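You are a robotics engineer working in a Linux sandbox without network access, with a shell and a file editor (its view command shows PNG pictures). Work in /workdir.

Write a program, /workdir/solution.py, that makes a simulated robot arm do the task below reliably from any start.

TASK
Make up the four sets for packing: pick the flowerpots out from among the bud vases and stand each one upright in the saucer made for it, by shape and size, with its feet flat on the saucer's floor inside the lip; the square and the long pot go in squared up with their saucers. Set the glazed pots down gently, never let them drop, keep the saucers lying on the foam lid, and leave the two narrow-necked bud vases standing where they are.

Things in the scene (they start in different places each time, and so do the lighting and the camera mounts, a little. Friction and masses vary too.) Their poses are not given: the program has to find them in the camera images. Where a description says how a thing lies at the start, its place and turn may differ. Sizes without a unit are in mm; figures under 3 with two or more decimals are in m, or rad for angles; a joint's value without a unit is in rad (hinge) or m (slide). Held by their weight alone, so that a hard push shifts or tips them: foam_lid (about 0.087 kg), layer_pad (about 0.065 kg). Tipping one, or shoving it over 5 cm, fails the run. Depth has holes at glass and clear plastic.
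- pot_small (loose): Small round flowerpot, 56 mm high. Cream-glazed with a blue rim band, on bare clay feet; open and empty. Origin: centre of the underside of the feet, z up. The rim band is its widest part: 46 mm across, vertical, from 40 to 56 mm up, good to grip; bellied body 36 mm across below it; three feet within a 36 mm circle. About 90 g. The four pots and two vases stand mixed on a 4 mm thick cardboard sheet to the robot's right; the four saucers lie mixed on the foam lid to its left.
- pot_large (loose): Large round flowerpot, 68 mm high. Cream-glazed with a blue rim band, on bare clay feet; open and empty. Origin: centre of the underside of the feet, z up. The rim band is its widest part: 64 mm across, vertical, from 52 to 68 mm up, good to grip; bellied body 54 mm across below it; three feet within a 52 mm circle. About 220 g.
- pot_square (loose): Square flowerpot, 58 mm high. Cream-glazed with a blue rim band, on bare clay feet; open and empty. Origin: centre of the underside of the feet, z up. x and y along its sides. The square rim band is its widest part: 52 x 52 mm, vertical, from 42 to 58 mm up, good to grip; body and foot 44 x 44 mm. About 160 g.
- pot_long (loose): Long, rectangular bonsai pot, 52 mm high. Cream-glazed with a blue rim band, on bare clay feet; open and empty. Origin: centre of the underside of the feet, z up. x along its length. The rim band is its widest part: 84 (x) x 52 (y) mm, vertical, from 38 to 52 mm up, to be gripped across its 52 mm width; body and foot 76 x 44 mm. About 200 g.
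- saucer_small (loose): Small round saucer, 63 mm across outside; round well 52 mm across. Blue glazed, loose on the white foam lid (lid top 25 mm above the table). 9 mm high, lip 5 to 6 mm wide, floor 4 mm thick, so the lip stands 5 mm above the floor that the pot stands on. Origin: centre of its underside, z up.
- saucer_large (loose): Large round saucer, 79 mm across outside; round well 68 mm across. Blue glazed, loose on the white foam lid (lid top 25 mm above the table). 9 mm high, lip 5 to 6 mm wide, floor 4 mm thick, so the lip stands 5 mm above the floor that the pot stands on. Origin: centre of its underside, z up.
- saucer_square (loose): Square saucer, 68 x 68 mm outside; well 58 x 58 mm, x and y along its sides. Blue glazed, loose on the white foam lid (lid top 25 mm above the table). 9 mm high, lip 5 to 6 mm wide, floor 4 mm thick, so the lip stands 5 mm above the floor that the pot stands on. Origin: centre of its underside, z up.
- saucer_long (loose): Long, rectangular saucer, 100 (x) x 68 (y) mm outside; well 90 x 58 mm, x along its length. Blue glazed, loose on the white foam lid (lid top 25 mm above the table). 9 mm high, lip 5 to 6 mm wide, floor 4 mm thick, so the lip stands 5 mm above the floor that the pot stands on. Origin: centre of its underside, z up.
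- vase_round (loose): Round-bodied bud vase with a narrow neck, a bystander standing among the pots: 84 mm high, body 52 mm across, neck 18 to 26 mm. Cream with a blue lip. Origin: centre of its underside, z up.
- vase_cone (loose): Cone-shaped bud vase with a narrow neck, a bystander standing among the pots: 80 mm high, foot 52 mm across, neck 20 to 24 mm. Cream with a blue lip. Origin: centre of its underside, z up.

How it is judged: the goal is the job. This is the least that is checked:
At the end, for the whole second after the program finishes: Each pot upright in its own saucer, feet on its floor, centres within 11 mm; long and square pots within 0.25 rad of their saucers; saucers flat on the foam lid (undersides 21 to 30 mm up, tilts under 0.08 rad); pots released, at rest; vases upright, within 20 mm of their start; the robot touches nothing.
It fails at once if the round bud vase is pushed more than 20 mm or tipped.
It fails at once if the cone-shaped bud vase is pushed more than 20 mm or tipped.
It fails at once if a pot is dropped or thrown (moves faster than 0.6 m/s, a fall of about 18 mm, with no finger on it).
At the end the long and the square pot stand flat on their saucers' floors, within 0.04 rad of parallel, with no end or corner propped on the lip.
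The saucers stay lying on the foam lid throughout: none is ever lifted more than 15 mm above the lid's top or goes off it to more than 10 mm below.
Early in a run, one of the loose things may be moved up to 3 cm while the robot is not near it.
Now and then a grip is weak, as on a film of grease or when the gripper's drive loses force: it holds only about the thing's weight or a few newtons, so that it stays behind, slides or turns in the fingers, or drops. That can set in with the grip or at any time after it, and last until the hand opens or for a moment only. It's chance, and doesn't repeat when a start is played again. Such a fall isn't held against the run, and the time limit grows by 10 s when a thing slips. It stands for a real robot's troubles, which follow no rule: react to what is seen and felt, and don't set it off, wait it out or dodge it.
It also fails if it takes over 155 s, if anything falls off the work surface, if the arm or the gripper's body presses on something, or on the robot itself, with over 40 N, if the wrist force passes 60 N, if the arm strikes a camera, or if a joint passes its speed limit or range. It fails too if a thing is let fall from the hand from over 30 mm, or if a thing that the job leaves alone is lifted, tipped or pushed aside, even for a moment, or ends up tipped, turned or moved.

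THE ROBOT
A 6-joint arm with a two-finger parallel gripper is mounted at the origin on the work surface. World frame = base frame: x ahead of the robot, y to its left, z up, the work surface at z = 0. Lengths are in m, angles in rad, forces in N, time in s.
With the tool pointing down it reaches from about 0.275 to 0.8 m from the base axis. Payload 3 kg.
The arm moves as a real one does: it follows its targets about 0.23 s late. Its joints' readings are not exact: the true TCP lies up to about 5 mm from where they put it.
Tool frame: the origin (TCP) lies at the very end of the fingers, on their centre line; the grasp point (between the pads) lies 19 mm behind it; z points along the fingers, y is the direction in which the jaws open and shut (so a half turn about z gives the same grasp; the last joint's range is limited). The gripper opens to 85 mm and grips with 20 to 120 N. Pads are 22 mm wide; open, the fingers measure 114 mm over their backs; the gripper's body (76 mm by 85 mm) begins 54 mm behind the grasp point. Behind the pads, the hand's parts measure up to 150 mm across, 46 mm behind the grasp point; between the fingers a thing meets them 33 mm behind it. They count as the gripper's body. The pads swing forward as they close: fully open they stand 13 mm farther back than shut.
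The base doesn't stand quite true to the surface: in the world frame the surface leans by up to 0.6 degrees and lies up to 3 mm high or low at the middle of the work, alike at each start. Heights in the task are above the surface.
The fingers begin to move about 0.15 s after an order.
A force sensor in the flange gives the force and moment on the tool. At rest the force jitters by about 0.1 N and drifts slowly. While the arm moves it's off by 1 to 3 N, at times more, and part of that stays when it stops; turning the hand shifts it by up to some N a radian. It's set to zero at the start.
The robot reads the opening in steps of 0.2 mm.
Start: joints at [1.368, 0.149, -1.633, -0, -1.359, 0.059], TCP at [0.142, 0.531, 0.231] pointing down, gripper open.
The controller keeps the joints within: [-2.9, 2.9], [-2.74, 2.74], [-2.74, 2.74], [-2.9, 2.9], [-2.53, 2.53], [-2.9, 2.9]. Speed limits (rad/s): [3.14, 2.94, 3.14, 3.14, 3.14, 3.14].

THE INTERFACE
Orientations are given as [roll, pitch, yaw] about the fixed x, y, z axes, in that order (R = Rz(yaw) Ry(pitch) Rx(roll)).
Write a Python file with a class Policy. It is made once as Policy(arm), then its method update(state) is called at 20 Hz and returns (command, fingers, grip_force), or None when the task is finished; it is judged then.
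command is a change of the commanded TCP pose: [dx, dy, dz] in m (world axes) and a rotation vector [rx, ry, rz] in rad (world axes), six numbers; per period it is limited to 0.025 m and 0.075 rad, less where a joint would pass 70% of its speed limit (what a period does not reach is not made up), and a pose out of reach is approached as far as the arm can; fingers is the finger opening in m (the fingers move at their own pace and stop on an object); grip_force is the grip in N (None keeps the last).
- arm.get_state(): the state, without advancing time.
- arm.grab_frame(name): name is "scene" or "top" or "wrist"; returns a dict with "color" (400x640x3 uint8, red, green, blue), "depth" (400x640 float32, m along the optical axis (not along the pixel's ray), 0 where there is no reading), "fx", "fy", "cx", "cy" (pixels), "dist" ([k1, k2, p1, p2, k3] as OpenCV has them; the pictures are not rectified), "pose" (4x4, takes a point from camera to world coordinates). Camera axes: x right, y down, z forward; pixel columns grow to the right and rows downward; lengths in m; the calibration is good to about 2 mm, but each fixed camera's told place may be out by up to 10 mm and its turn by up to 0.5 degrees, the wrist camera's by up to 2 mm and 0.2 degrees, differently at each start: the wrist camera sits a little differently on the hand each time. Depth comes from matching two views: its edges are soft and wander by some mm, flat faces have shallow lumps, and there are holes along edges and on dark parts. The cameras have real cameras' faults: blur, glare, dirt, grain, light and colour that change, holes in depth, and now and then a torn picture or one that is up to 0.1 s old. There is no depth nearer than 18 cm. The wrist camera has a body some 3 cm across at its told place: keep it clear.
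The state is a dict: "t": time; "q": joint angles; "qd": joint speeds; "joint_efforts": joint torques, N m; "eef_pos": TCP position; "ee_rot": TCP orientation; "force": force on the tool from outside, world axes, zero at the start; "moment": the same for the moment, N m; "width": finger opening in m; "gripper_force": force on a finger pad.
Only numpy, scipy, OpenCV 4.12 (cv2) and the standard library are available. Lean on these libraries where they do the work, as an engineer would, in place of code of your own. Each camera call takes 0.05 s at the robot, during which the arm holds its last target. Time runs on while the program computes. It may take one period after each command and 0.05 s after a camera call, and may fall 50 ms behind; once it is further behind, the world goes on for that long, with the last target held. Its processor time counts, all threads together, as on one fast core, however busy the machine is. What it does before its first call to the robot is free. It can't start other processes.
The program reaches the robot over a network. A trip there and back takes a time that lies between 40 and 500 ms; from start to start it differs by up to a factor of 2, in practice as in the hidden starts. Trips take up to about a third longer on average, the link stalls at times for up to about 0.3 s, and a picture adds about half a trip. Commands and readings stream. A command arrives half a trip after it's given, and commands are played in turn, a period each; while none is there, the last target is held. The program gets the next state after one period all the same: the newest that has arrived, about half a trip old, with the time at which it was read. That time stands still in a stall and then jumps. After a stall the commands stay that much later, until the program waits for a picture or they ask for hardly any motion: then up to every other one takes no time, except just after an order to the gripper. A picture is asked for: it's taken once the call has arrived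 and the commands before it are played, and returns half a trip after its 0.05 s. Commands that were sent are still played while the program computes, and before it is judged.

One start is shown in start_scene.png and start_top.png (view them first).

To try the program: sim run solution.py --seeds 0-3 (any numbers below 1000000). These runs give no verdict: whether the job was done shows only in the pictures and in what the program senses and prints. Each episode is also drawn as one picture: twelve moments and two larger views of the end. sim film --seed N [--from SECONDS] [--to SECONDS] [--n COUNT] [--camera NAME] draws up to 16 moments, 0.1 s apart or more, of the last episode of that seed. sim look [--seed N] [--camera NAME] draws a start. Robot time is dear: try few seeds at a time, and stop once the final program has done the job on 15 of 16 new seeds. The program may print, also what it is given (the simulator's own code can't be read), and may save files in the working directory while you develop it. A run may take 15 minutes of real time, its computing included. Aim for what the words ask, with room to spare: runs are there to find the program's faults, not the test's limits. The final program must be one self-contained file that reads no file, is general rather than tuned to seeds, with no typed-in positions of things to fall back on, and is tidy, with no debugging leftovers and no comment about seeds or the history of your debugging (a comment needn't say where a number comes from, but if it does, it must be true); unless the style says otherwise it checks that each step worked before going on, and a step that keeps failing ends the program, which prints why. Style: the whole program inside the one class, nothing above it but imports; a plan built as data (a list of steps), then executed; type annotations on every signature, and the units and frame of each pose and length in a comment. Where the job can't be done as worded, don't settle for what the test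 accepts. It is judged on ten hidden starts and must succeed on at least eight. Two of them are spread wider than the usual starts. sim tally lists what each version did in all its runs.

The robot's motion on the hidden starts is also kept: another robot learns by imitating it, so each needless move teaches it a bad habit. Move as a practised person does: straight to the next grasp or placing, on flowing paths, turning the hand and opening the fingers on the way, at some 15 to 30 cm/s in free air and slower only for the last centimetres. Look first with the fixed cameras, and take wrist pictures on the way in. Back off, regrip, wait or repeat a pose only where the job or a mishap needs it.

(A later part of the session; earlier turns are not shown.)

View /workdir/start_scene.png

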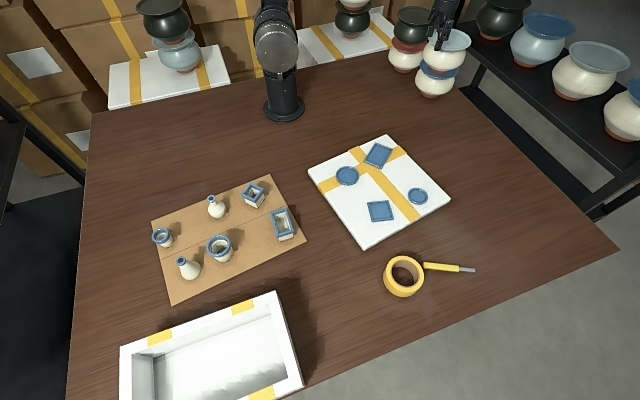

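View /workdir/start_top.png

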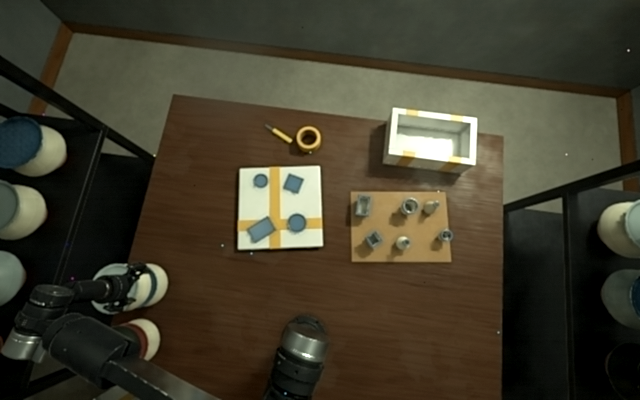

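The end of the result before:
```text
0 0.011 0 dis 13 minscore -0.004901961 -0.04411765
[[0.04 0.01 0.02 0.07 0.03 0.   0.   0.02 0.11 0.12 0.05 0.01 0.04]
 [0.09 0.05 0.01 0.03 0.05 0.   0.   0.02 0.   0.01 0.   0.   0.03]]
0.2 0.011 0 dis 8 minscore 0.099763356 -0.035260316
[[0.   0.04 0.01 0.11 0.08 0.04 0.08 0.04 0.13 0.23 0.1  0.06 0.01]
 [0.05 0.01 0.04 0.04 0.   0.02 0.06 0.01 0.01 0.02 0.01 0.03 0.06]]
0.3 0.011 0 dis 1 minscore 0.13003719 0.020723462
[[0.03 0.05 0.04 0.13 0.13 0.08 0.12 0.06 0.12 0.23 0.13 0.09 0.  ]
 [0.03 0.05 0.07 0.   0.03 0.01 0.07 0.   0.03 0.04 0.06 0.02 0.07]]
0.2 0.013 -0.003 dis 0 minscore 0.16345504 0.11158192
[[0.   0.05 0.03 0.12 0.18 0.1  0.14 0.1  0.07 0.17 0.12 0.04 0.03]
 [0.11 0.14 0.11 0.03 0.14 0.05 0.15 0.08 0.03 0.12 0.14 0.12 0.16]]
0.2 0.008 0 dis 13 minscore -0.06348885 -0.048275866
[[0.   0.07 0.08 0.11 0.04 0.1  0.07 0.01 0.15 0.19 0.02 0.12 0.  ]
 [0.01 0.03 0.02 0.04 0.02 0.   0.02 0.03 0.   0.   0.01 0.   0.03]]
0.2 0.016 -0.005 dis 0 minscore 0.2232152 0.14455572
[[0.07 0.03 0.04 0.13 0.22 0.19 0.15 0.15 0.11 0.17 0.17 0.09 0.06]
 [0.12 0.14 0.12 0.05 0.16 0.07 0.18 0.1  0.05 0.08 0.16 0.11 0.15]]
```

```bash
cd /workdir && python3 - <<'E'
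s=open('solution.py').read()
s=s.replace("""        things = {}
        for row""","""        tops = np.array([np.sort(cloud[np.linalg.norm(cloud[:, :2] - places[s].mean(axis=0), axis=1) < 0.036, 2])[-5:].min(initial=0.1) for s in sites])
        self.tops = tops
        table -= (np.subtract.outer([self.SHAPES[n].height + 0.003 for n in names], tops) / 0.025) ** 2
        things = {}
        for row""")
open('solution.py','w').write(s)
s=open('dev/t2.py').read()
s=s.replace("[(0,.011,0),(.2,.011,0),(.3,.011,0),(.2,.013,-.003),(.2,.008,0),(.2,.016,-.005)]","[(.2,.016,-.005),(.3,.016,-.005),(.3,.013,-.003),(.3,.02,-.008),(.5,.016,-.005)]")
s+="\nprint(P.tops*1000,P.table)"
open('dev/t2.py','w').write(s)
E
OMP_NUM_THREADS=1 python3 dev/t2.py
```

```text
0.2 0.016 -0.005 dis 0 minscore 0.21601523 0.08572269
[[0.17 0.17 0.17 0.16 0.24 0.22 0.18 0.18 0.27 0.36 0.29 0.17 0.2 ]
 [0.06 0.16 0.21 0.03 0.22 0.1  0.23 0.19 0.13 0.15 0.2  0.18 0.2 ]]
0.3 0.016 -0.005 dis 0 minscore 0.21777436 0.09360663
[[0.16 0.19 0.17 0.18 0.28 0.2  0.18 0.19 0.27 0.35 0.23 0.16 0.2 ]
 [0.25 0.19 0.18 0.06 0.34 0.11 0.23 0.19 0.14 0.16 0.2  0.16 0.21]]
0.3 0.013 -0.003 dis 0 minscore 0.18059823 0.066873185
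[[0.16 0.17 0.16 0.17 0.22 0.17 0.15 0.15 0.25 0.32 0.23 0.17 0.17]
 [0.21 0.2  0.18 0.05 0.19 0.09 0.15 0.14 0.08 0.12 0.19 0.17 0.18]]
0.3 0.02 -0.008 dis 0 minscore 0.2677757 0.107846476
[[0.2  0.24 0.22 0.19 0.24 0.22 0.2  0.19 0.32 0.39 0.25 0.2  0.22]
 [0.12 0.09 0.16 0.08 0.22 0.16 0.22 0.16 0.11 0.15 0.2  0.2  0.2 ]]
0.5 0.016 -0.005 dis 0 minscore 0.2212926 0.10937447
[[0.16 0.19 0.16 0.21 0.2  0.17 0.21 0.16 0.26 0.2  0.2  0.15 0.21]
 [0.2  0.18 0.15 0.1  0.26 0.17 0.2  0.18 0.18 0.12 0.19 0.16 0.19]]
[88.16 52.19 80.93 56.96 54.64 65.67 50.09 59.82] [[-1.08 -0.02 -0.56  0.12  0.26  0.05 -0.02  0.06]
 [-0.38 -0.49 -0.1  -0.18 -0.37  0.2  -0.62 -0.18]
 [-1.04  0.1  -0.49  0.27  0.03  0.22 -0.07  0.02]
 [-1.7   0.29 -1.02  0.16  0.05 -0.05  0.08 -0.01]
 [ 0.32 -1.65  0.27 -1.14 -1.34 -0.53 -1.83 -0.91]
 [ 0.32 -1.65  0.27 -1.14 -1.34 -0.53 -1.83 -0.91]]
```

```bash
cd /workdir && python3 - <<'E'
s=open('solution.py').read()
s=s.replace("    W = 0.2\n    TOL = 0.011\n    OFF = 0.0\n","").replace("(1 - self.W)","0.7").replace("self.W","0.3").replace("- self.OFF) < self.TOL","+ 0.008) < 0.02")
s=s.replace("        self.tops = tops\n","").replace("        self.table = table\n","")
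s=s.replace("""                    self.things[key] = new

""","""                    self.things[key] = new
        for a, b in permutations([self.things["saucer_" + n] for n in self.SETS], 2):
            if np.linalg.norm(a.xy - b.xy) < 0.055 and a.score < b.score:
                a.score = 0.0
        print("saucers", [(n, self.things["saucer_" + n].score) for n in self.SETS])

""")
open('solution.py','w').write(s)
E
mkdir -p dev/runs; cat > dev/tail.py <<'E'


import pickle as _pk, zlib as _z, time as _time
_Base = Policy
class _Arm:
    def __init__(s, arm): s.a=arm; s.fr=[]; s.pol=None
    def get_state(s): return s.a.get_state()
    def grab_frame(s, n):
        f=s.a.grab_frame(n); g=dict(f); g['name']=n; g['st']=s.a.get_state(); g['t0']=s.pol.state.get('t'); g['cmd']=s.pol.pose.copy()
        g['things']={k:(t.xy.copy(),t.yaw,t.base,t.score) for k,t in s.pol.things.items()}
        s.fr.append(g); return f
class Policy(_Base):
    def __init__(s, arm):
        s._a=_Arm(arm); s._a.pol=s; s._log=[]; super().__init__(s._a); s._id=None; s._saved=0
    def _save(s):
        _pk.dump((s._a.fr,s._log),open('/workdir/dev/runs/%s.pkl'%s._id,'wb'))
    def update(s, st):
        t=_time.process_time()
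        try: r=super().update(st)
        except BaseException:
            s._id=s._id or 'crash'; s._save(); raise
        if s._id is None:
            s._id='%08x'%_z.crc32(s._a.fr[0]['color'].tobytes()+str(_time.time()).encode()); print('ID',s._id)
        s._log.append((st,s.pose.copy(),s.opening,_time.process_time()-t))
        if r is None: s._save()
        return r
E
cat > dev/go.sh <<'E'
cd /workdir; cat solution.py dev/tail.py $2 > dev/run.py; sim run dev/run.py --seeds $1
E
sh dev/go.sh 0
```

```text
seed 0: ran (43.64 s, 0.52 s of it while the program computed)
  peaks (forces smoothed over 0.04 s; joint_speed as a share of its limit): {'wrist_N': 30.78, 'joint_speed': 0.22}
  printed:
    ID a607064f
    saucers [('small', 0.8735067248344421), ('large', 0.7911956906318665), ('square', 0.7286210656166077), ('long', 0.6681639552116394)]
    saucers [('small', 0.8735067248344421), ('large', 0.7911956906318665), ('square', 0.7286210656166077), ('long', 0.8148118853569031)]
    grasp pot_long [ 0.4526 -0.2016  0.0291 -1.4399  0.    ] clearance 0.0308
    grasp pot_long [ 0.4583 -0.2004  0.032  -1.3979  0.    ] clearance 0.0296
    grip long 0.051516 31.678066849708557 0.02627113101173891
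    grasp pot_long [0.5211 0.1658 0.0531 0.1169 0.    ] clearance 0.1
    grasp pot_long [0.5192 0.165  0.0545 0.0996 0.    ] clearance 0.1
    touch long 0.0012441771364127517 -0.002199999999999997 [-1.1 -1.5 -1.6 -2.9 -1.9 -2.1 -1.8 -1.3 -2.2 -3.  -1.9 18.6]
    inspect long [0.51918788 0.16502507] 0.09956062365920149 [('pot_long', array([0.52029714, 0.16547657]), np.float64(0.09789783554565436), np.float64(0.03058143373002021), 0.0004030090951265526, 0.7939547300338745), ('saucer_long', array([0.51974682, 0.16367052]), np.float64(0.1278951028018149), np.float64(0.025110298863275655), 0.0, 0.38801470398902893)]
    grasp pot_small [ 0.3718 -0.2772  0.0368 -0.5986  0.    ] clearance 0.0599
    grasp pot_small [ 0.3698 -0.2776  0.0374 -0.5986  0.    ] clearance 0.0616
    grip small 0.045156 28.608815632760525 0.03143817452203119
    grasp pot_small [0.4882 0.3829 0.0581 0.6232 0.    ] clearance 0.1
    grasp pot_small [0.4887 0.3811 0.0585 0.6232 0.    ] clearance 0.1
    touch small 0.00015240316394197692 -0.0027999999999999935 [-0.5 -0.4 -0.8 -1.  -0.4 -0.8 -1.  -0.7 -0.8 -0.6 -1.2 -0.5 -0.2 -0.8
      6.3]
    inspect small [0.48872506 0.38110866] 0.0 [('pot_small', array([0.48946436, 0.38130424]), np.float64(0.0), np.float64(0.02838125681887057), 0.0016744715417191817, 0.8982665538787842), ('saucer_small', array([0.48820369, 0.38059477]), np.float64(0.0), np.float64(0.024193727993488498), 0.0, 0.5653773546218872)]
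    grasp pot_large [ 0.4951 -0.4166  0.0426 -0.5986  0.    ] clearance 0.0193
    grasp pot_large [ 0.5013 -0.4153  0.0474 -0.5986  0.    ] clearance 0.0167
    grip large 0.061692000000000004 34.33633489476051 0.03993081851895013
    grasp pot_large [0.5827 0.2972 0.0663 0.4486 0.    ] clearance 0.0368
    grasp pot_large [0.5817 0.2937 0.0673 0.4486 0.    ] clearance 0.0394
    touch large 0.00025846658205648174 -0.0030000000000000616 [-1.  -0.5 -1.5 -1.5 -1.5 -2.9 -2.9 -1.9 -1.9 -1.6 -1.3 -1.9 -1.6 -1.5
      1.3  7.9]
    inspect large [0.58166181 0.29370649] 0.0 [('pot_large', array([0.58200367, 0.29448017]), np.float64(0.0), np.float64(0.028925204942368582), 0.0031424066152240045, 0.8648748993873596), ('saucer_large', array([0.58149396, 0.29401435]), np.float64(0.0), np.float64(0.02458969101702651), 0.0, 0.49721741676330566)]
    grasp pot_square [ 0.4028 -0.4177  0.0392 -0.6525  0.    ] clearance 0.1
    grasp pot_square [ 0.4023 -0.4169  0.0399 -0.6682  0.    ] clearance 0.1
    grip square 0.051516 29.362433552742004 0.032505995858059
    grasp pot_square [0.3559 0.2481 0.0592 0.3561 0.    ] clearance 0.0763
    grasp pot_square [0.354  0.2479 0.0601 0.3597 0.    ] clearance 0.0798
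    touch square 0.0009140197501553392 -0.002199999999999997 [-1.2 -0.2 -1.2 -1.7 -2.1 -0.9 -0.7 -1.2 -1.3 -1.4 -1.1 14.8]
    inspect square [0.3539653  0.24794891] 0.3596984556508464 [('pot_square', array([0.35439784, 0.24820892]), np.float64(0.37034253579462834), np.float64(0.029894668649838425), 0.004356971543762391, 0.8372887372970581), ('saucer_square', array([0.35388992, 0.24853927]), np.float64(0.36058822276102476), np.float64(0.024631226138331984), 0.0, 0.39043545722961426)]
seed 0 drawn, picture: /workdir/pics/film_16_0.png
1 run
```

```bash
cd /workdir && cat > dev/show.py <<'E'
from u import *
import sys
fr,log=pickle.load(open('dev/runs/%s.pkl'%sys.argv[1],'rb'))
idx=[int(a) for a in sys.argv[2:]]
if not idx:
    for i,f in enumerate(fr): print(i,f['name'],'%.2f %.2f'%(f['t0'],f['st']['t']),f['cmd'].round(3),f['st']['eef_pos'].round(3),'w %.3f'%f['st']['width'])
else:
    im=[np.vstack([fr[i]['color'][...,::-1],zimg(fr[i],0,.14)]) for i in idx]
    while len(im)%3: im.append(im[0]*0)
    cv2.imwrite('dev/a.png',np.vstack([np.hstack(im[i:i+3]) for i in range(0,len(im),3)]))
E
cat > dev/log.py <<'E'
from u import *
import sys
np.set_printoptions(suppress=True,linewidth=200)
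fr,log=pickle.load(open('dev/runs/%s.pkl'%sys.argv[1],'rb'))
for st,p,o,c in log:
    if float(sys.argv[2])<=st['t']<=float(sys.argv[3]): print('%.2f'%st['t'],(p[:3]*1000).round(1),p[3:].round(2),(st['eef_pos']*1000).round(1),'F',st['force'].round(1),'M',st['moment'].round(2),'w %.1f/%.0f g %.1f cpu %.2f'%(st['width']*1000,o*1000,st['gripper_force'],c))
E
python3 dev/show.py a607064f; python3 dev/log.py a607064f 4.5 13.5
```

View /workdir/pics/film_16_0.png

```text
0 scene 0.00 0.12 [0.142 0.531 0.231 1.309 0.   ] [0.142 0.531 0.231] w 0.085
1 top 0.00 0.44 [0.142 0.531 0.231 1.309 0.   ] [0.142 0.531 0.231] w 0.085
2 wrist 2.04 2.20 [0.428 0.316 0.231 1.078 0.   ] [0.394 0.339 0.233] w 0.085
3 wrist 2.68 2.83 [0.45  0.22  0.231 0.908 0.   ] [0.451 0.258 0.23 ] w 0.085
4 wrist 5.33 5.50 [ 0.453 -0.202  0.107 -1.44   0.   ] [ 0.453 -0.196  0.135] w 0.072
5 wrist 5.33 5.63 [ 0.453 -0.202  0.107 -1.44   0.   ] [ 0.455 -0.2    0.119] w 0.072
6 wrist 8.97 9.18 [0.521 0.166 0.091 0.117 0.   ] [0.517 0.156 0.103] w 0.051
7 wrist 11.03 11.19 [0.519 0.165 0.169 0.1   0.   ] [0.517 0.165 0.135] w 0.072
8 wrist 13.29 13.43 [ 0.372 -0.277  0.113 -0.599  0.   ] [ 0.376 -0.267  0.146] w 0.066
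9 wrist 17.98 18.21 [0.488 0.383 0.093 0.623 0.   ] [0.487 0.37  0.117] w 0.045
10 wrist 20.22 20.44 [0.489 0.381 0.172 0.623 0.   ] [0.488 0.38  0.137] w 0.066
11 wrist 23.79 24.33 [ 0.495 -0.417  0.124 -0.599  0.   ] [ 0.495 -0.415  0.129] w 0.084
12 wrist 23.79 24.48 [ 0.495 -0.417  0.124 -0.599  0.   ] [ 0.496 -0.416  0.127] w 0.084
13 wrist 29.43 29.80 [0.583 0.297 0.105 0.449 0.   ] [0.58  0.288 0.134] w 0.062
14 wrist 31.82 32.22 [0.582 0.294 0.183 0.449 0.   ] [0.58  0.294 0.15 ] w 0.084
15 wrist 35.32 35.58 [ 0.403 -0.418  0.118 -0.653  0.   ] [ 0.404 -0.41   0.143] w 0.072
16 wrist 39.98 40.19 [0.356 0.248 0.097 0.356 0.   ] [0.358 0.231 0.109] w 0.052
17 wrist 42.06 42.21 [0.354 0.248 0.175 0.36  0.   ] [0.352 0.247 0.139] w 0.072
4.53 [ 451.8 -106.7  156. ] [-0.9  0. ] [450.7 -35.5 156.7] F [ 5.  -7.9 -0.3] M [-0.32 -0.17 -0.08] w 72.1/72 g 0.0 cpu 0.00
4.58 [ 451.9 -116.2  156. ] [-0.95  0.  ] [449.9 -44.9 156.6] F [ 4.4 -8.7 -0.7] M [-0.31 -0.16 -0.09] w 72.1/72 g 0.0 cpu 0.00
4.63 [ 452.  -125.6  156. ] [-1.01  0.  ] [449.  -55.8 156.5] F [ 4.4 -8.8 -0.6] M [-0.31 -0.12 -0.1 ] w 72.1/72 g 0.0 cpu 0.00
4.68 [ 452.1 -135.1  156. ] [-1.06  0.  ] [448.9 -65.2 156.5] F [  3.4 -11.3   0.4] M [-0.35 -0.13 -0.09] w 72.1/72 g 0.0 cpu 0.00
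4.74 [ 452.1 -144.6  156. ] [-1.11  0.  ] [449.1 -76.2 156.6] F [  3.9 -10.8  -0.2] M [-0.36 -0.14 -0.1 ] w 72.1/72 g 0.0 cpu 0.00
4.78 [ 452.2 -154.1  156. ] [-1.17  0.  ] [449.2 -82.5 156.7] F [  3.1 -11.2   0.1] M [-0.37 -0.14 -0.11] w 72.1/72 g 0.0 cpu 0.00
4.84 [ 452.3 -163.5  156. ] [-1.22  0.  ] [449.4 -95.  156.8] F [  3.2 -10.6   0.1] M [-0.37 -0.12 -0.1 ] w 72.1/72 g 0.0 cpu 0.00
4.88 [ 452.4 -172.6  156. ] [-1.27  0.  ] [ 449.5 -102.8  156.8] F [  3.5 -11.1   0.3] M [-0.36 -0.12 -0.1 ] w 72.1/72 g 0.0 cpu 0.00
4.94 [ 452.4 -180.5  156. ] [-1.32  0.  ] [ 449.6 -113.8  156.8] F [  3.  -10.8   0.3] M [-0.37 -0.08 -0.1 ] w 72.1/72 g 0.0 cpu 0.00
4.98 [ 452.5 -187.1  153.7] [-1.36  0.  ] [ 449.6 -121.6  156.8] F [  3.6 -11.6   0.4] M [-0.41 -0.11 -0.11] w 72.1/72 g 0.0 cpu 0.00
5.03 [ 452.5 -192.5  149.2] [-1.39  0.  ] [ 449.7 -131.   156.9] F [  3.  -11.7  -0.3] M [-0.4  -0.11 -0.1 ] w 72.1/72 g 0.0 cpu 0.00
5.09 [ 452.6 -196.6  142.4] [-1.41  0.  ] [ 449.9 -142.   156.9] F [  1.5 -11.6  -1.2] M [-0.41 -0.08 -0.11] w 72.1/72 g 0.0 cpu 0.00
5.13 [ 452.6 -199.6  136.9] [-1.43  0.  ] [ 450.  -149.6  157. ] F [  0.5 -12.3  -1.1] M [-0.43 -0.06 -0.11] w 72.1/72 g 0.0 cpu 0.00
5.18 [ 452.6 -201.3  129.1] [-1.44  0.  ] [ 450.  -158.5  156.8] F [  1.2 -13.4  -0.6] M [-0.46 -0.04 -0.12] w 72.1/72 g 0.0 cpu 0.00
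5.24 [ 452.6 -201.6  119.1] [-1.44  0.  ] [ 450.1 -168.1  156. ] F [  1.3 -12.9   0. ] M [-0.43 -0.04 -0.1 ] w 72.1/72 g 0.0 cpu 0.00
5.28 [ 452.6 -201.6  106.7] [-1.44  0.  ] [ 450.3 -174.3  154.6] F [  1.5 -12.9  -0.2] M [-0.45 -0.03 -0.12] w 72.1/72 g 0.0 cpu 0.00
5.33 [ 453.8 -201.4   96.7] [-1.43  0.  ] [ 450.4 -179.9  152.3] F [  0.3 -12.4  -0.7] M [-0.44  0.01 -0.11] w 72.1/72 g 0.0 cpu 0.14
5.67 [ 456.3 -200.8   88.9] [-1.41  0.  ] [ 454.  -200.5  115.8] F [  0.6 -12.9  -0.1] M [-0.46 -0.01 -0.12] w 72.1/72 g 0.0 cpu 0.00
5.74 [ 457.9 -200.5   83.5] [-1.4  0. ] [ 453.2 -200.7  112. ] F [  0.5 -12.6   0.4] M [-0.44 -0.01 -0.11] w 72.1/72 g 0.0 cpu 0.00
5.78 [ 458.3 -200.4   76. ] [-1.4  0. ] [ 453.1 -200.9  110.6] F [ -0.1 -12.8   0.3] M [-0.42 -0.   -0.11] w 72.1/72 g 0.0 cpu 0.00
5.84 [ 458.3 -200.4   68.5] [-1.4  0. ] [ 453.7 -201.1  108.3] F [  0.6 -12.7   0.6] M [-0.42 -0.01 -0.12] w 72.1/72 g 0.0 cpu 0.00
5.88 [ 458.3 -200.4   61. ] [-1.4  0. ] [ 454.4 -201.4  105.5] F [  0.1 -13.3   1.2] M [-0.44 -0.01 -0.12] w 72.1/72 g 0.0 cpu 0.00
5.94 [ 458.3 -200.4   53.5] [-1.4  0. ] [ 455.5 -201.8   99.9] F [  0.7 -12.8   0.3] M [-0.45 -0.02 -0.11] w 72.1/72 g 0.0 cpu 0.00
5.98 [ 458.3 -200.4   46. ] [-1.4  0. ] [ 456.2 -202.    95. ] F [  0.1 -11.9   1. ] M [-0.41 -0.01 -0.12] w 72.1/72 g 0.0 cpu 0.00
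6.03 [ 458.3 -200.4   39.8] [-1.4  0. ] [ 456.6 -202.2   88.5] F [  0.5 -12.5   0.3] M [-0.43 -0.01 -0.12] w 72.1/72 g 0.0 cpu 0.00
6.08 [ 458.3 -200.4   35.4] [-1.4  0. ] [ 456.9 -202.3   81.5] F [  0.1 -11.8  -0.7] M [-0.42 -0.   -0.13] w 72.1/72 g 0.0 cpu 0.00
6.14 [ 458.3 -200.4   32.7] [-1.4  0. ] [ 457.  -202.4   73.3] F [  0.1 -12.4   0.7] M [-0.44 -0.02 -0.11] w 72.1/72 g 0.0 cpu 0.00
6.18 [ 458.3 -200.4   32. ] [-1.4  0. ] [ 457.1 -202.4   67.5] F [  0.  -12.9   0.5] M [-0.43 -0.02 -0.11] w 72.1/72 g 0.0 cpu 0.00
6.24 [ 458.3 -200.4   32. ] [-1.4  0. ] [ 457.2 -202.4   59.4] F [ -0.7 -12.2  -0.4] M [-0.44  0.   -0.12] w 72.1/72 g 0.0 cpu 0.00
6.28 [ 458.3 -200.4   32. ] [-1.4  0. ] [ 457.2 -202.4   54. ] F [ -0.8 -12.6  -0.4] M [-0.45 -0.03 -0.11] w 72.1/72 g 0.0 cpu 0.00
6.33 [ 458.3 -200.4   32. ] [-1.4  0. ] [ 457.1 -202.4   49. ] F [ -0.4 -13.3   0.4] M [-0.45 -0.01 -0.11] w 72.1/72 g 0.0 cpu 0.00
6.39 [ 458.3 -200.4   32. ] [-1.4  0. ] [ 457.2 -201.9   42.5] F [  0.2 -13.3  -0.5] M [-0.45  0.   -0.11] w 72.1/72 g 0.0 cpu 0.00
6.43 [ 458.3 -200.4   32. ] [-1.4  0. ] [ 457.3 -201.5   39.5] F [ -0.1 -12.7  -0.4] M [-0.44 -0.01 -0.11] w 72.1/72 g 0.0 cpu 0.00
6.48 [ 458.3 -200.4   32. ] [-1.4  0. ] [ 457.4 -201.1   37. ] F [ -0.2 -12.6  -0. ] M [-0.44 -0.01 -0.1 ] w 72.1/0 g 0.0 cpu 0.00
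6.53 [ 458.3 -200.4   32. ] [-1.4  0. ] [ 457.7 -200.8   35.5] F [ -0.1 -13.1  -0. ] M [-0.45 -0.01 -0.12] w 72.1/0 g 0.0 cpu 0.00
6.59 [ 458.3 -200.4   32. ] [-1.4  0. ] [ 458.  -200.6   34.5] F [  0.  -12.4  -0.3] M [-0.44 -0.01 -0.12] w 72.1/0 g 0.0 cpu 0.00
6.64 [ 458.3 -200.4   32. ] [-1.4  0. ] [ 458.3 -200.4   34. ] F [  0.2 -12.6   0.3] M [-0.43 -0.   -0.12] w 72.1/0 g 0.0 cpu 0.00
6.68 [ 458.3 -200.4   32. ] [-1.4  0. ] [ 458.5 -200.4   33.8] F [  0.5 -12.4  -0. ] M [-0.42 -0.01 -0.12] w 72.1/0 g 0.0 cpu 0.00
6.74 [ 458.3 -200.4   32. ] [-1.4  0. ] [ 458.6 -200.3   33.5] F [ -0.  -12.   -0.2] M [-0.43 -0.01 -0.12] w 69.5/0 g 0.0 cpu 0.00
6.79 [ 458.3 -200.4   32. ] [-1.4  0. ] [ 458.6 -200.2   33.3] F [ -0.1 -12.2  -0.1] M [-0.43 -0.   -0.11] w 62.8/0 g 0.0 cpu 0.00
6.84 [ 458.3 -200.4   32. ] [-1.4  0. ] [ 458.6 -200.2   33.1] F [ -0.3 -12.1  -0.3] M [-0.42  0.01 -0.11] w 55.3/0 g 0.0 cpu 0.00
6.89 [ 458.3 -200.4   34.3] [-1.4  0. ] [ 458.6 -200.2   33.2] F [ -2.3 -12.   19.6] M [-0.39  0.48 -0.16] w 51.5/0 g 31.7 cpu 0.00
6.93 [ 458.3 -200.4   38.9] [-1.4  0. ] [ 458.6 -200.2   33.2] F [ -2.5 -11.2  16.5] M [-0.25  0.49 -0.13] w 51.5/0 g 31.3 cpu 0.00
6.98 [ 458.3 -200.4   45.7] [-1.4  0. ] [ 458.6 -200.2   33.2] F [ -2.7 -11.3  16.6] M [-0.29  0.52 -0.16] w 51.5/0 g 31.3 cpu 0.00
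7.03 [ 458.3 -200.4   54.8] [-1.4  0. ] [ 458.7 -200.2   33.2] F [ -2.5 -11.7  16.5] M [-0.27  0.52 -0.15] w 51.5/0 g 31.3 cpu 0.00
7.08 [ 458.3 -200.4   66.2] [-1.4  0. ] [ 458.6 -200.2   33.2] F [ -2.2 -11.4  16.2] M [-0.28  0.51 -0.15] w 51.5/0 g 31.3 cpu 0.00
7.12 [ 458.3 -200.4   78.3] [-1.4  0. ] [ 458.6 -200.2   33.2] F [ -2.7 -11.8  16.4] M [-0.27  0.5  -0.16] w 51.5/0 g 31.3 cpu 0.00
7.19 [ 458.3 -200.4   88.7] [-1.4  0. ] [ 458.6 -200.2   33.3] F [  1.5 -13.1   7.7] M [-0.59 -0.3  -0.14] w 51.5/0 g 30.4 cpu 0.00
7.24 [ 458.7 -198.2   97.3] [-1.39  0.  ] [ 457.6 -199.8   34.3] F [  2.  -12.9  -3. ] M [-0.5  -0.15 -0.11] w 51.3/0 g 31.7 cpu 0.00
7.28 [ 459.5 -193.8  104.2] [-1.37  0.  ] [ 455.7 -199.1   36.8] F [  1.3 -13.1  -3.2] M [-0.5  -0.09 -0.12] w 51.3/0 g 31.7 cpu 0.00
7.32 [ 460.6 -187.2  109.3] [-1.34  0.  ] [ 453.9 -198.5   40. ] F [ -0.2 -12.4  -4.1] M [-0.43  0.05 -0.12] w 51.3/0 g 31.7 cpu 0.00
7.38 [ 462.1 -178.4  112.7] [-1.31  0.  ] [ 452.5 -198.    50.4] F [  0.1 -12.7  -3.1] M [-0.44  0.01 -0.11] w 51.3/0 g 31.7 cpu 0.00
7.44 [ 464.  -167.4  114.2] [-1.26  0.  ] [ 453.4 -198.2   61.7] F [ -0.4 -12.4  -3. ] M [-0.49 -0.02 -0.1 ] w 51.3/0 g 31.7 cpu 0.00
7.48 [ 466.2 -154.3  114.2] [-1.21  0.  ] [ 454.4 -197.8   69.8] F [  0.4 -12.6  -2.1] M [-0.48 -0.04 -0.11] w 51.3/0 g 31.7 cpu 0.00
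7.54 [ 468.4 -141.3  114.2] [-1.15  0.  ] [ 455.5 -196.    80.1] F [  0.3 -12.2  -2.2] M [-0.51 -0.01 -0.11] w 51.3/0 g 31.7 cpu 0.00
7.58 [ 470.7 -128.2  114.2] [-1.1  0. ] [ 456.2 -193.4   86.6] F [  1.2 -13.5  -2.6] M [-0.53 -0.02 -0.12] w 51.3/0 g 31.7 cpu 0.00
7.63 [ 472.9 -115.2  114.2] [-1.05  0.  ] [ 457.3 -188.8   93.5] F [ -0.3 -13.4  -2.1] M [-0.51  0.02 -0.12] w 51.3/0 g 31.7 cpu 0.00
7.68 [ 475.2 -102.1  114.2] [-0.99  0.  ] [ 459.  -182.3   99.3] F [ -0.4 -13.7  -1.3] M [-0.52 -0.01 -0.12] w 51.3/0 g 31.7 cpu 0.00
7.74 [477.4 -89.1 114.2] [-0.94  0.  ] [ 462.  -172.7  104.8] F [  0.4 -12.7  -1.4] M [-0.48 -0.03 -0.11] w 51.3/0 g 31.7 cpu 0.00
7.79 [479.6 -76.  114.2] [-0.88  0.  ] [ 465.5 -163.1  108.7] F [  1.1 -12.6  -1.8] M [-0.47 -0.04 -0.11] w 51.3/0 g 31.7 cpu 0.00
7.84 [481.9 -63.  114.2] [-0.83  0.  ] [ 469.2 -152.5  111.8] F [  2.2 -12.6  -1.2] M [-0.46 -0.09 -0.11] w 51.3/0 g 31.7 cpu 0.00
7.88 [484.1 -49.9 114.2] [-0.78  0.  ] [ 471.9 -143.   113.5] F [  1.7 -12.3  -0.9] M [-0.45 -0.07 -0.11] w 51.3/0 g 31.7 cpu 0.00
7.92 [486.3 -36.9 114.2] [-0.72  0.  ] [ 474.  -132.9  114.4] F [  1.7 -11.8  -1.3] M [-0.47 -0.06 -0.12] w 51.3/0 g 31.7 cpu 0.00
7.99 [488.6 -23.8 114.2] [-0.67  0.  ] [ 476.7 -116.2  114.9] F [  1.1 -12.8  -2.5] M [-0.42 -0.06 -0.12] w 51.3/0 g 31.7 cpu 0.00
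8.03 [490.8 -10.8 114.2] [-0.61  0.  ] [ 478.5 -105.5  115. ] F [  2.5 -12.5  -2.5] M [-0.41 -0.1  -0.12] w 51.3/0 g 31.7 cpu 0.00
8.09 [493.    2.3 114.2] [-0.56  0.  ] [480.9 -90.5 115.2] F [  2.5 -10.9  -1.5] M [-0.39 -0.09 -0.11] w 51.3/0 g 31.7 cpu 0.00
8.14 [495.3  15.3 114.2] [-0.51  0.  ] [483.2 -77.6 115.3] F [  2.5 -11.5  -1.7] M [-0.39 -0.13 -0.11] w 51.3/0 g 31.7 cpu 0.00
8.18 [497.5  28.4 114.2] [-0.45  0.  ] [484.4 -68.9 115.3] F [  2.8 -10.5  -1.8] M [-0.39 -0.13 -0.12] w 51.3/0 g 31.7 cpu 0.00
8.24 [499.8  41.4 114.2] [-0.4  0. ] [486.5 -51.5 115.3] F [  3.8 -10.6  -1.7] M [-0.39 -0.13 -0.1 ] w 51.3/0 g 31.7 cpu 0.00
8.28 [502.   54.5 114.2] [-0.34  0.  ] [487.4 -40.6 115.3] F [  4.3 -10.3  -2.6] M [-0.35 -0.15 -0.11] w 51.3/0 g 31.7 cpu 0.00
8.34 [504.2  67.6 114.2] [-0.29  0.  ] [488.7 -25.5 115.4] F [  3.  -10.7  -1.2] M [-0.35 -0.1  -0.09] w 51.3/0 g 31.7 cpu 0.00
8.39 [506.5  80.6 114.2] [-0.24  0.  ] [490.7 -12.5 115.8] F [  3.7 -10.2  -1.5] M [-0.33 -0.11 -0.09] w 51.3/0 g 31.7 cpu 0.00
8.43 [508.7  93.7 114.2] [-0.18  0.  ] [492.2  -3.8 116. ] F [  4.4 -10.2  -1.7] M [-0.33 -0.16 -0.1 ] w 51.3/0 g 31.7 cpu 0.00
8.48 [510.9 106.7 114.2] [-0.13  0.  ] [495.1  11.3 116.3] F [ 4.3 -9.7 -1.2] M [-0.33 -0.17 -0.1 ] w 51.3/0 g 31.7 cpu 0.00
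8.52 [513.2 119.8 114.2] [-0.07  0.  ] [496.6  20.  116.4] F [ 3.6 -9.2 -2.1] M [-0.33 -0.15 -0.11] w 51.3/0 g 31.7 cpu 0.00
8.52 [515.2 131.4 114.2] [-0.03  0.  ] [496.6  20.  116.4] F [ 3.6 -9.2 -2.1] M [-0.33 -0.15 -0.11] w 51.3/0 g 31.7 cpu 0.00
8.64 [516.9 141.4 112. ] [0.02 0.  ] [502.2  52.6 116.5] F [ 4.7 -9.4 -2. ] M [-0.27 -0.16 -0.09] w 51.3/0 g 31.7 cpu 0.00
8.69 [518.3 149.7 107.4] [0.05 0.  ] [504.4  65.5 116.5] F [ 4.7 -7.7 -2. ] M [-0.23 -0.17 -0.07] w 51.3/0 g 31.7 cpu 0.00
8.73 [519.4 156.2 102.9] [0.08 0.  ] [506.2  75.8 116.5] F [ 6.4 -6.9 -1.8] M [-0.23 -0.19 -0.08] w 51.3/0 g 31.7 cpu 0.00
8.78 [520.3 161.1 100.1] [0.1 0. ] [508.1  87.6 116.5] F [ 6.4 -7.1 -1.9] M [-0.25 -0.17 -0.07] w 51.3/0 g 31.7 cpu 0.00
8.82 [520.8 164.3  99.2] [0.11 0.  ] [509.4  95.3 116.6] F [ 4.5 -6.3 -3.1] M [-0.22 -0.16 -0.06] w 51.3/0 g 31.7 cpu 0.00
8.89 [521.1 165.8  96.1] [0.12 0.  ] [512.2 112.2 116.2] F [ 4.7 -7.1 -1.7] M [-0.2  -0.19 -0.07] w 51.3/0 g 31.7 cpu 0.00
8.93 [521.1 165.8  90.7] [0.12 0.  ] [513.6 121.  115.3] F [ 3.5 -6.2 -1.6] M [-0.18 -0.18 -0.05] w 51.3/0 g 31.7 cpu 0.00
8.97 [520.1 165.4  85.7] [0.11 0.  ] [514.4 129.2 113.8] F [ 5.7 -6.9 -0.9] M [-0.16 -0.21 -0.07] w 51.3/0 g 31.7 cpu 0.04
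9.22 [519.2 165.   80.7] [0.1 0. ] [518.3 159.4  99.7] F [ 4.4 -5.2 -2.4] M [-0.12 -0.17 -0.06] w 51.3/0 g 31.7 cpu 0.00
9.28 [519.2 165.   75.7] [0.1 0. ] [518.9 161.6  97. ] F [ 5.1 -4.5 -1.5] M [-0.13 -0.19 -0.05] w 51.3/0 g 31.7 cpu 0.00
9.32 [519.2 165.   70.7] [0.1 0. ] [519.1 162.7  95.1] F [ 5.1 -4.7 -2.2] M [-0.15 -0.18 -0.05] w 51.3/0 g 31.7 cpu 0.00
9.38 [519.2 165.   65.7] [0.1 0. ] [519.5 163.8  92.9] F [ 5.  -5.  -2.3] M [-0.18 -0.16 -0.05] w 51.3/0 g 31.7 cpu 0.00
9.43 [519.2 165.   61.9] [0.1 0. ] [520.5 164.6  91. ] F [ 4.2 -5.3 -1.7] M [-0.19 -0.14 -0.05] w 51.3/0 g 31.7 cpu 0.00
9.45 [519.2 165.   59.9] [0.1 0. ] [521.2 165.   90. ] F [ 4.8 -5.1 -1.7] M [-0.19 -0.16 -0.05] w 51.3/0 g 31.7 cpu 0.00
9.53 [519.2 165.   59.7] [0.1 0. ] [523.3 166.1  86.4] F [ 5.7 -5.  -1.4] M [-0.17 -0.22 -0.05] w 51.3/0 g 31.7 cpu 0.00
9.57 [519.2 165.   58.7] [0.1 0. ] [523.7 166.5  82.7] F [ 5.3 -4.8 -1.1] M [-0.15 -0.2  -0.05] w 51.3/0 g 31.7 cpu 0.00
9.62 [519.2 165.   57.7] [0.1 0. ] [523.3 166.4  78.8] F [ 6.2 -5.2 -1.5] M [-0.18 -0.22 -0.06] w 51.3/0 g 31.7 cpu 0.00
9.68 [519.2 165.   56.7] [0.1 0. ] [522. 166.  73.] F [ 5.1 -6.1 -1.6] M [-0.19 -0.17 -0.06] w 51.3/0 g 31.7 cpu 0.00
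9.72 [519.2 165.   55.7] [0.1 0. ] [521.  165.7  69.4] F [ 4.6 -5.3 -2.9] M [-0.19 -0.17 -0.05] w 51.3/0 g 31.7 cpu 0.00
9.77 [519.2 165.   54.7] [0.1 0. ] [520.3 165.4  66.1] F [ 4.1 -5.  -1.9] M [-0.19 -0.14 -0.06] w 51.3/0 g 31.7 cpu 0.00
9.82 [519.2 165.   54.5] [0.1 0. ] [519.8 165.3  63.4] F [ 5.5 -5.3 -2.1] M [-0.18 -0.18 -0.05] w 51.3/0 g 31.7 cpu 0.00
9.88 [519.2 165.   54.3] [0.1 0. ] [519.7 165.3  61.8] F [ 4.9 -5.  -1.8] M [-0.19 -0.17 -0.06] w 51.3/0 g 31.7 cpu 0.00
9.92 [519.2 165.   54.1] [0.1 0. ] [519.8 165.4  60.7] F [ 5.  -5.2 -1.3] M [-0.18 -0.18 -0.06] w 51.3/0 g 31.7 cpu 0.00
9.97 [519.2 165.   53.9] [0.1 0. ] [519.7 165.4  59.5] F [ 4.2 -5.8 -2.2] M [-0.2  -0.17 -0.05] w 51.3/0 g 31.7 cpu 0.00
10.03 [519.2 165.   53.7] [0.1 0. ] [519.7 165.4  58.2] F [ 4.5 -4.9 -3. ] M [-0.18 -0.17 -0.05] w 51.3/0 g 31.7 cpu 0.00
10.07 [519.2 165.   53.5] [0.1 0. ] [519.6 165.4  57.4] F [ 5.  -5.1 -1.9] M [-0.17 -0.17 -0.05] w 51.3/0 g 31.7 cpu 0.00
10.12 [519.2 165.   53.5] [0.1 0. ] [519.7 165.4  56.9] F [ 2.1 -4.2 18.6] M [-0.51  0.5  -0.09] w 51.5/72 g 34.1 cpu 0.00
10.17 [519.2 165.   53.5] [0.1 0. ] [519.7 165.4  56.9] F [ 1.9 -5.3 19.3] M [-0.68  0.44 -0.09] w 51.5/72 g 34.1 cpu 0.00
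10.21 [519.2 165.   53.5] [0.1 0. ] [519.7 165.5  56.9] F [ 2.4 -5.3 19. ] M [-0.71  0.43 -0.09] w 51.5/72 g 34.1 cpu 0.00
10.27 [519.2 165.   53.5] [0.1 0. ] [519.7 165.4  56.9] F [ 2.4 -5.1 19. ] M [-0.7   0.44 -0.09] w 51.5/72 g 34.1 cpu 0.00
10.32 [519.2 165.   53.5] [0.1 0. ] [519.7 165.5  56.9] F [-0.3 -6.4 20.5] M [-0.91  0.91 -0.11] w 51.5/72 g 34.2 cpu 0.00
10.38 [519.2 165.   53.5] [0.1 0. ] [519.8 165.5  56.7] F [ 5.6 -4.4  0.6] M [-0.16 -0.19 -0.05] w 52.8/72 g 0.0 cpu 0.00
10.42 [519.2 165.   55.7] [0.1 0. ] [520.1 165.6  56.1] F [ 5.  -4.6  0.6] M [-0.15 -0.18 -0.05] w 58.5/72 g 0.0 cpu 0.00
10.46 [519.2 165.   60.3] [0.1 0. ] [520.2 165.7  55.3] F [ 5.4 -4.5 -0.1] M [-0.14 -0.2  -0.06] w 64.4/72 g 0.0 cpu 0.00
10.52 [519.2 165.   67.1] [0.1 0. ] [519.7 165.5  54.5] F [ 4.9 -4.6 -0.3] M [-0.15 -0.17 -0.05] w 71.4/72 g 0.0 cpu 0.00
10.57 [519.2 165.   76.2] [0.1 0. ] [519.5 165.4  54.1] F [ 4.6 -5.   0.1] M [-0.18 -0.19 -0.06] w 72.1/72 g 0.0 cpu 0.00
10.62 [519.2 165.   87.6] [0.1 0. ] [519.5 165.4  54.1] F [ 4.9 -4.8  0.4] M [-0.17 -0.16 -0.05] w 72.1/72 g 0.0 cpu 0.00
10.68 [519.2 165.  101.1] [0.1 0. ] [519.5 165.4  54.1] F [ 5.  -4.8  0.3] M [-0.17 -0.18 -0.06] w 72.1/72 g 0.0 cpu 0.00
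10.72 [519.2 165.  114.6] [0.1 0. ] [519.5 165.4  54.1] F [ 5.5 -4.8  0.5] M [-0.16 -0.2  -0.05] w 72.1/72 g 0.0 cpu 0.00
10.78 [519.2 165.  128.1] [0.1 0. ] [518.  164.8  54.8] F [ 5.  -5.  -0.5] M [-0.16 -0.2  -0.05] w 72.1/72 g 0.0 cpu 0.00
10.82 [519.2 165.  140.9] [0.1 0. ] [515.5 163.9  57.7] F [ 4.6 -6.  -1.4] M [-0.18 -0.16 -0.06] w 72.1/72 g 0.0 cpu 0.00
10.88 [519.2 165.  152. ] [0.1 0. ] [513.9 163.2  63.8] F [ 4.  -5.5 -2.2] M [-0.18 -0.13 -0.04] w 72.1/72 g 0.0 cpu 0.00
10.90 [519.2 165.  161.3] [0.1 0. ] [513.8 163.2  68.2] F [ 5.5 -5.5 -1.8] M [-0.21 -0.17 -0.05] w 72.1/72 g 0.0 cpu 0.00
10.96 [519.2 165.  168.8] [0.1 0. ] [514.8 163.6  80.4] F [ 5.9 -5.  -1.4] M [-0.17 -0.2  -0.04] w 72.1/72 g 0.0 cpu 0.00
11.03 [518.5 162.9 174.1] [0.1 0. ] [516.  164.   96.1] F [ 5.2 -5.7 -0. ] M [-0.18 -0.2  -0.05] w 72.1/66 g 0.0 cpu 0.08
11.23 [517.  158.6 177.1] [0.09 0.  ] [517.4 164.6 142.7] F [ 4.8 -4.4  0.4] M [-0.19 -0.17 -0.05] w 72.1/66 g 0.0 cpu 0.00
11.29 [514.9 152.1 177.9] [0.08 0.  ] [517.7 164.7 151.3] F [ 4.3 -5.6  0.1] M [-0.19 -0.17 -0.05] w 72.1/66 g 0.0 cpu 0.00
11.34 [512.  143.4 176.3] [0.07 0.  ] [517.9 164.8 156.6] F [ 4.6 -4.3 -0.6] M [-0.16 -0.17 -0.05] w 72.1/66 g 0.0 cpu 0.00
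11.38 [508.4 132.7 172.5] [0.05 0.  ] [517.9 164.8 160.2] F [ 4.8 -5.  -0.1] M [-0.16 -0.2  -0.06] w 72.1/66 g 0.0 cpu 0.00
11.43 [504.1 119.8 167.4] [0.03 0.  ] [517.5 164.6 163.5] F [ 5.7 -5.7 -1.5] M [-0.18 -0.21 -0.06] w 69.5/66 g 0.0 cpu 0.00
11.49 [499.9 107.  164.1] [0.01 0.  ] [516.2 163.9 168.4] F [ 4.3 -4.  -1.6] M [-0.13 -0.15 -0.05] w 66.1/66 g 0.0 cpu 0.00
11.54 [495.6  94.2 162.6] [-0.01  0.  ] [516.5 161.8 172.7] F [ 5.6 -4.4 -0.6] M [-0.11 -0.2  -0.06] w 65.9/66 g 0.0 cpu 0.00
11.57 [491.3  81.4 162.6] [-0.03  0.  ] [516.8 159.9 174.6] F [ 5.4 -3.7  0.1] M [-0.1  -0.2  -0.05] w 65.9/66 g 0.0 cpu 0.00
11.63 [487.1  68.6 162.6] [-0.05  0.  ] [515.1 151.2 176.5] F [ 5.5 -4.8  2.2] M [-0.12 -0.23 -0.06] w 65.9/66 g 0.0 cpu 0.00
11.68 [482.8  55.8 162.6] [-0.07  0.  ] [510.9 141.4 174.7] F [ 5.5 -5.3  1.5] M [-0.16 -0.19 -0.06] w 65.9/66 g 0.0 cpu 0.00
11.74 [478.5  43.  162.6] [-0.09  0.  ] [505.9 128.8 171.5] F [ 5.3 -6.6 -0.3] M [-0.18 -0.16 -0.06] w 65.9/66 g 0.0 cpu 0.00
11.77 [474.2  30.2 162.6] [-0.11  0.  ] [504.  123.2 170.2] F [ 5.1 -5.5 -0.8] M [-0.15 -0.19 -0.06] w 65.9/66 g 0.0 cpu 0.00
11.83 [470.   17.4 162.6] [-0.13  0.  ] [499.  107.7 167.8] F [ 4.7 -5.9 -0.9] M [-0.18 -0.2  -0.05] w 65.9/66 g 0.0 cpu 0.00
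11.88 [465.7   4.6 162.6] [-0.15  0.  ] [495.8  97.6 166.9] F [ 5.1 -6.4 -0.2] M [-0.19 -0.21 -0.06] w 65.9/66 g 0.0 cpu 0.00
11.94 [461.4  -8.2 162.6] [-0.17  0.  ] [490.6  81.3 166. ] F [ 5.8 -6.  -0.6] M [-0.2  -0.18 -0.06] w 65.9/66 g 0.0 cpu 0.00
11.99 [457.2 -21.  162.6] [-0.19  0.  ] [486.7  69.2 165.7] F [ 5.6 -5.6 -0.5] M [-0.2  -0.2  -0.06] w 65.9/66 g 0.0 cpu 0.00
12.04 [452.9 -33.8 162.6] [-0.21  0.  ] [482.8  57.  165.5] F [ 4.8 -6.  -0.4] M [-0.2  -0.19 -0.06] w 65.9/66 g 0.0 cpu 0.00
12.09 [448.6 -46.7 162.6] [-0.23  0.  ] [478.9  44.8 165.4] F [ 6.1 -5.9 -0.4] M [-0.21 -0.19 -0.07] w 65.9/66 g 0.0 cpu 0.00
12.14 [444.4 -59.5 162.6] [-0.25  0.  ] [474.8  32.4 165.3] F [ 5.8 -6.6 -0.8] M [-0.22 -0.19 -0.06] w 65.9/66 g 0.0 cpu 0.00
12.18 [440.1 -72.3 162.6] [-0.28  0.  ] [471.4  21.9 165.2] F [ 5.7 -6.1  0. ] M [-0.22 -0.18 -0.07] w 65.9/66 g 0.0 cpu 0.00
12.24 [435.8 -85.1 162.6] [-0.3  0. ] [466.6   7.2 165.2] F [ 5.2 -5.7 -0.3] M [-0.21 -0.18 -0.06] w 65.9/66 g 0.0 cpu 0.00
12.28 [431.6 -97.9 162.6] [-0.32  0.  ] [463.9  -1.2 165.1] F [ 4.9 -5.7 -0.1] M [-0.2  -0.16 -0.06] w 65.9/66 g 0.0 cpu 0.00
12.34 [ 427.3 -110.7  162.6] [-0.34  0.  ] [458.4 -18.2 165.1] F [ 5.2 -6.2  0.1] M [-0.22 -0.19 -0.08] w 65.9/66 g 0.0 cpu 0.00
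12.39 [ 423.  -123.5  162.6] [-0.36  0.  ] [454.3 -30.9 165.1] F [ 4.6 -6.2 -1.2] M [-0.24 -0.17 -0.09] w 65.9/66 g 0.0 cpu 0.00
12.43 [ 418.8 -136.3  162.6] [-0.38  0.  ] [450.9 -41.6 165.1] F [ 5.  -6.1  0.1] M [-0.23 -0.2  -0.08] w 65.9/66 g 0.0 cpu 0.00
12.48 [ 414.5 -149.1  162.6] [-0.4  0. ] [446.8 -54.3 165.1] F [ 5.3 -6.2  0.4] M [-0.24 -0.21 -0.09] w 65.9/66 g 0.0 cpu 0.00
12.53 [ 410.2 -161.9  162.6] [-0.42  0.  ] [442.7 -67.1 165.2] F [ 5.  -5.4  0.2] M [-0.24 -0.18 -0.07] w 65.9/66 g 0.0 cpu 0.00
12.59 [ 406.  -174.7  162.6] [-0.44  0.  ] [437.9 -82.  165.2] F [ 4.4 -6.6 -0.3] M [-0.25 -0.17 -0.08] w 65.9/66 g 0.0 cpu 0.00
12.63 [ 401.7 -187.5  162.6] [-0.46  0.  ] [434.5 -92.7 165.2] F [ 4.3 -7.   0.9] M [-0.26 -0.17 -0.08] w 65.9/66 g 0.0 cpu 0.00
12.68 [ 397.4 -200.3  162.6] [-0.48  0.  ] [ 430.4 -105.5  165.2] F [ 4.6 -8.3 -0.4] M [-0.28 -0.16 -0.07] w 65.9/66 g 0.0 cpu 0.00
12.73 [ 393.1 -213.1  162.6] [-0.5  0. ] [ 426.2 -118.3  165.2] F [ 4.2 -8.1  0.2] M [-0.27 -0.17 -0.08] w 65.9/66 g 0.0 cpu 0.00
12.78 [ 388.9 -226.   162.6] [-0.52  0.  ] [ 422.1 -131.   165.3] F [ 4.3 -7.9  0.3] M [-0.28 -0.19 -0.08] w 65.9/66 g 0.0 cpu 0.00
12.83 [ 384.8 -238.2  162.6] [-0.54  0.  ] [ 417.8 -143.8  165.3] F [ 4.3 -8.2  0.6] M [-0.29 -0.18 -0.09] w 65.9/66 g 0.0 cpu 0.00
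12.89 [ 381.3 -248.8  162.6] [-0.55  0.  ] [ 412.5 -158.6  165.3] F [ 4.6 -8.8 -0.4] M [-0.3  -0.19 -0.08] w 65.9/66 g 0.0 cpu 0.00
12.93 [ 378.3 -257.7  160.3] [-0.57  0.  ] [ 409.2 -167.   165.3] F [ 5.5 -8.8 -0.6] M [-0.3  -0.21 -0.09] w 65.9/66 g 0.0 cpu 0.00
12.98 [ 375.9 -265.   155.7] [-0.58  0.  ] [ 403.  -181.4  165.2] F [ 4.5 -8.8  0.3] M [-0.3  -0.16 -0.1 ] w 65.9/66 g 0.0 cpu 0.00
13.04 [ 374.  -270.6  148.9] [-0.59  0.  ] [ 397.  -195.7  165. ] F [ 5.  -9.   0.3] M [-0.3  -0.15 -0.09] w 65.9/66 g 0.0 cpu 0.00
13.07 [ 372.7 -274.5  143.4] [-0.59  0.  ] [ 394.8 -201.8  165. ] F [ 5.1 -7.9 -0. ] M [-0.29 -0.16 -0.08] w 65.9/66 g 0.0 cpu 0.00
13.13 [ 371.9 -276.8  135.7] [-0.6  0. ] [ 389.2 -217.7  165. ] F [ 4.4 -9.3  0.5] M [-0.33 -0.16 -0.09] w 65.9/66 g 0.0 cpu 0.00
13.19 [ 371.8 -277.2  125.6] [-0.6  0. ] [ 384.9 -230.6  164.3] F [ 4.7 -9.   0.5] M [-0.35 -0.16 -0.09] w 65.9/66 g 0.0 cpu 0.00
13.22 [ 371.8 -277.2  113.3] [-0.6  0. ] [ 382.8 -237.3  163.3] F [  4.  -10.    0.5] M [-0.37 -0.14 -0.1 ] w 65.9/66 g 0.0 cpu 0.00
13.29 [ 369.9 -277.6  103.3] [-0.6  0. ] [ 379.  -249.1  159.4] F [ 4.4 -9.6 -0. ] M [-0.37 -0.15 -0.09] w 65.9/66 g 0.0 cpu 0.03
13.47 [ 369.8 -277.6   95.5] [-0.6  0. ] [ 376.5 -270.8  140.5] F [ 4.2 -9.8  0.6] M [-0.37 -0.18 -0.09] w 65.9/66 g 0.0 cpu 0.00
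```

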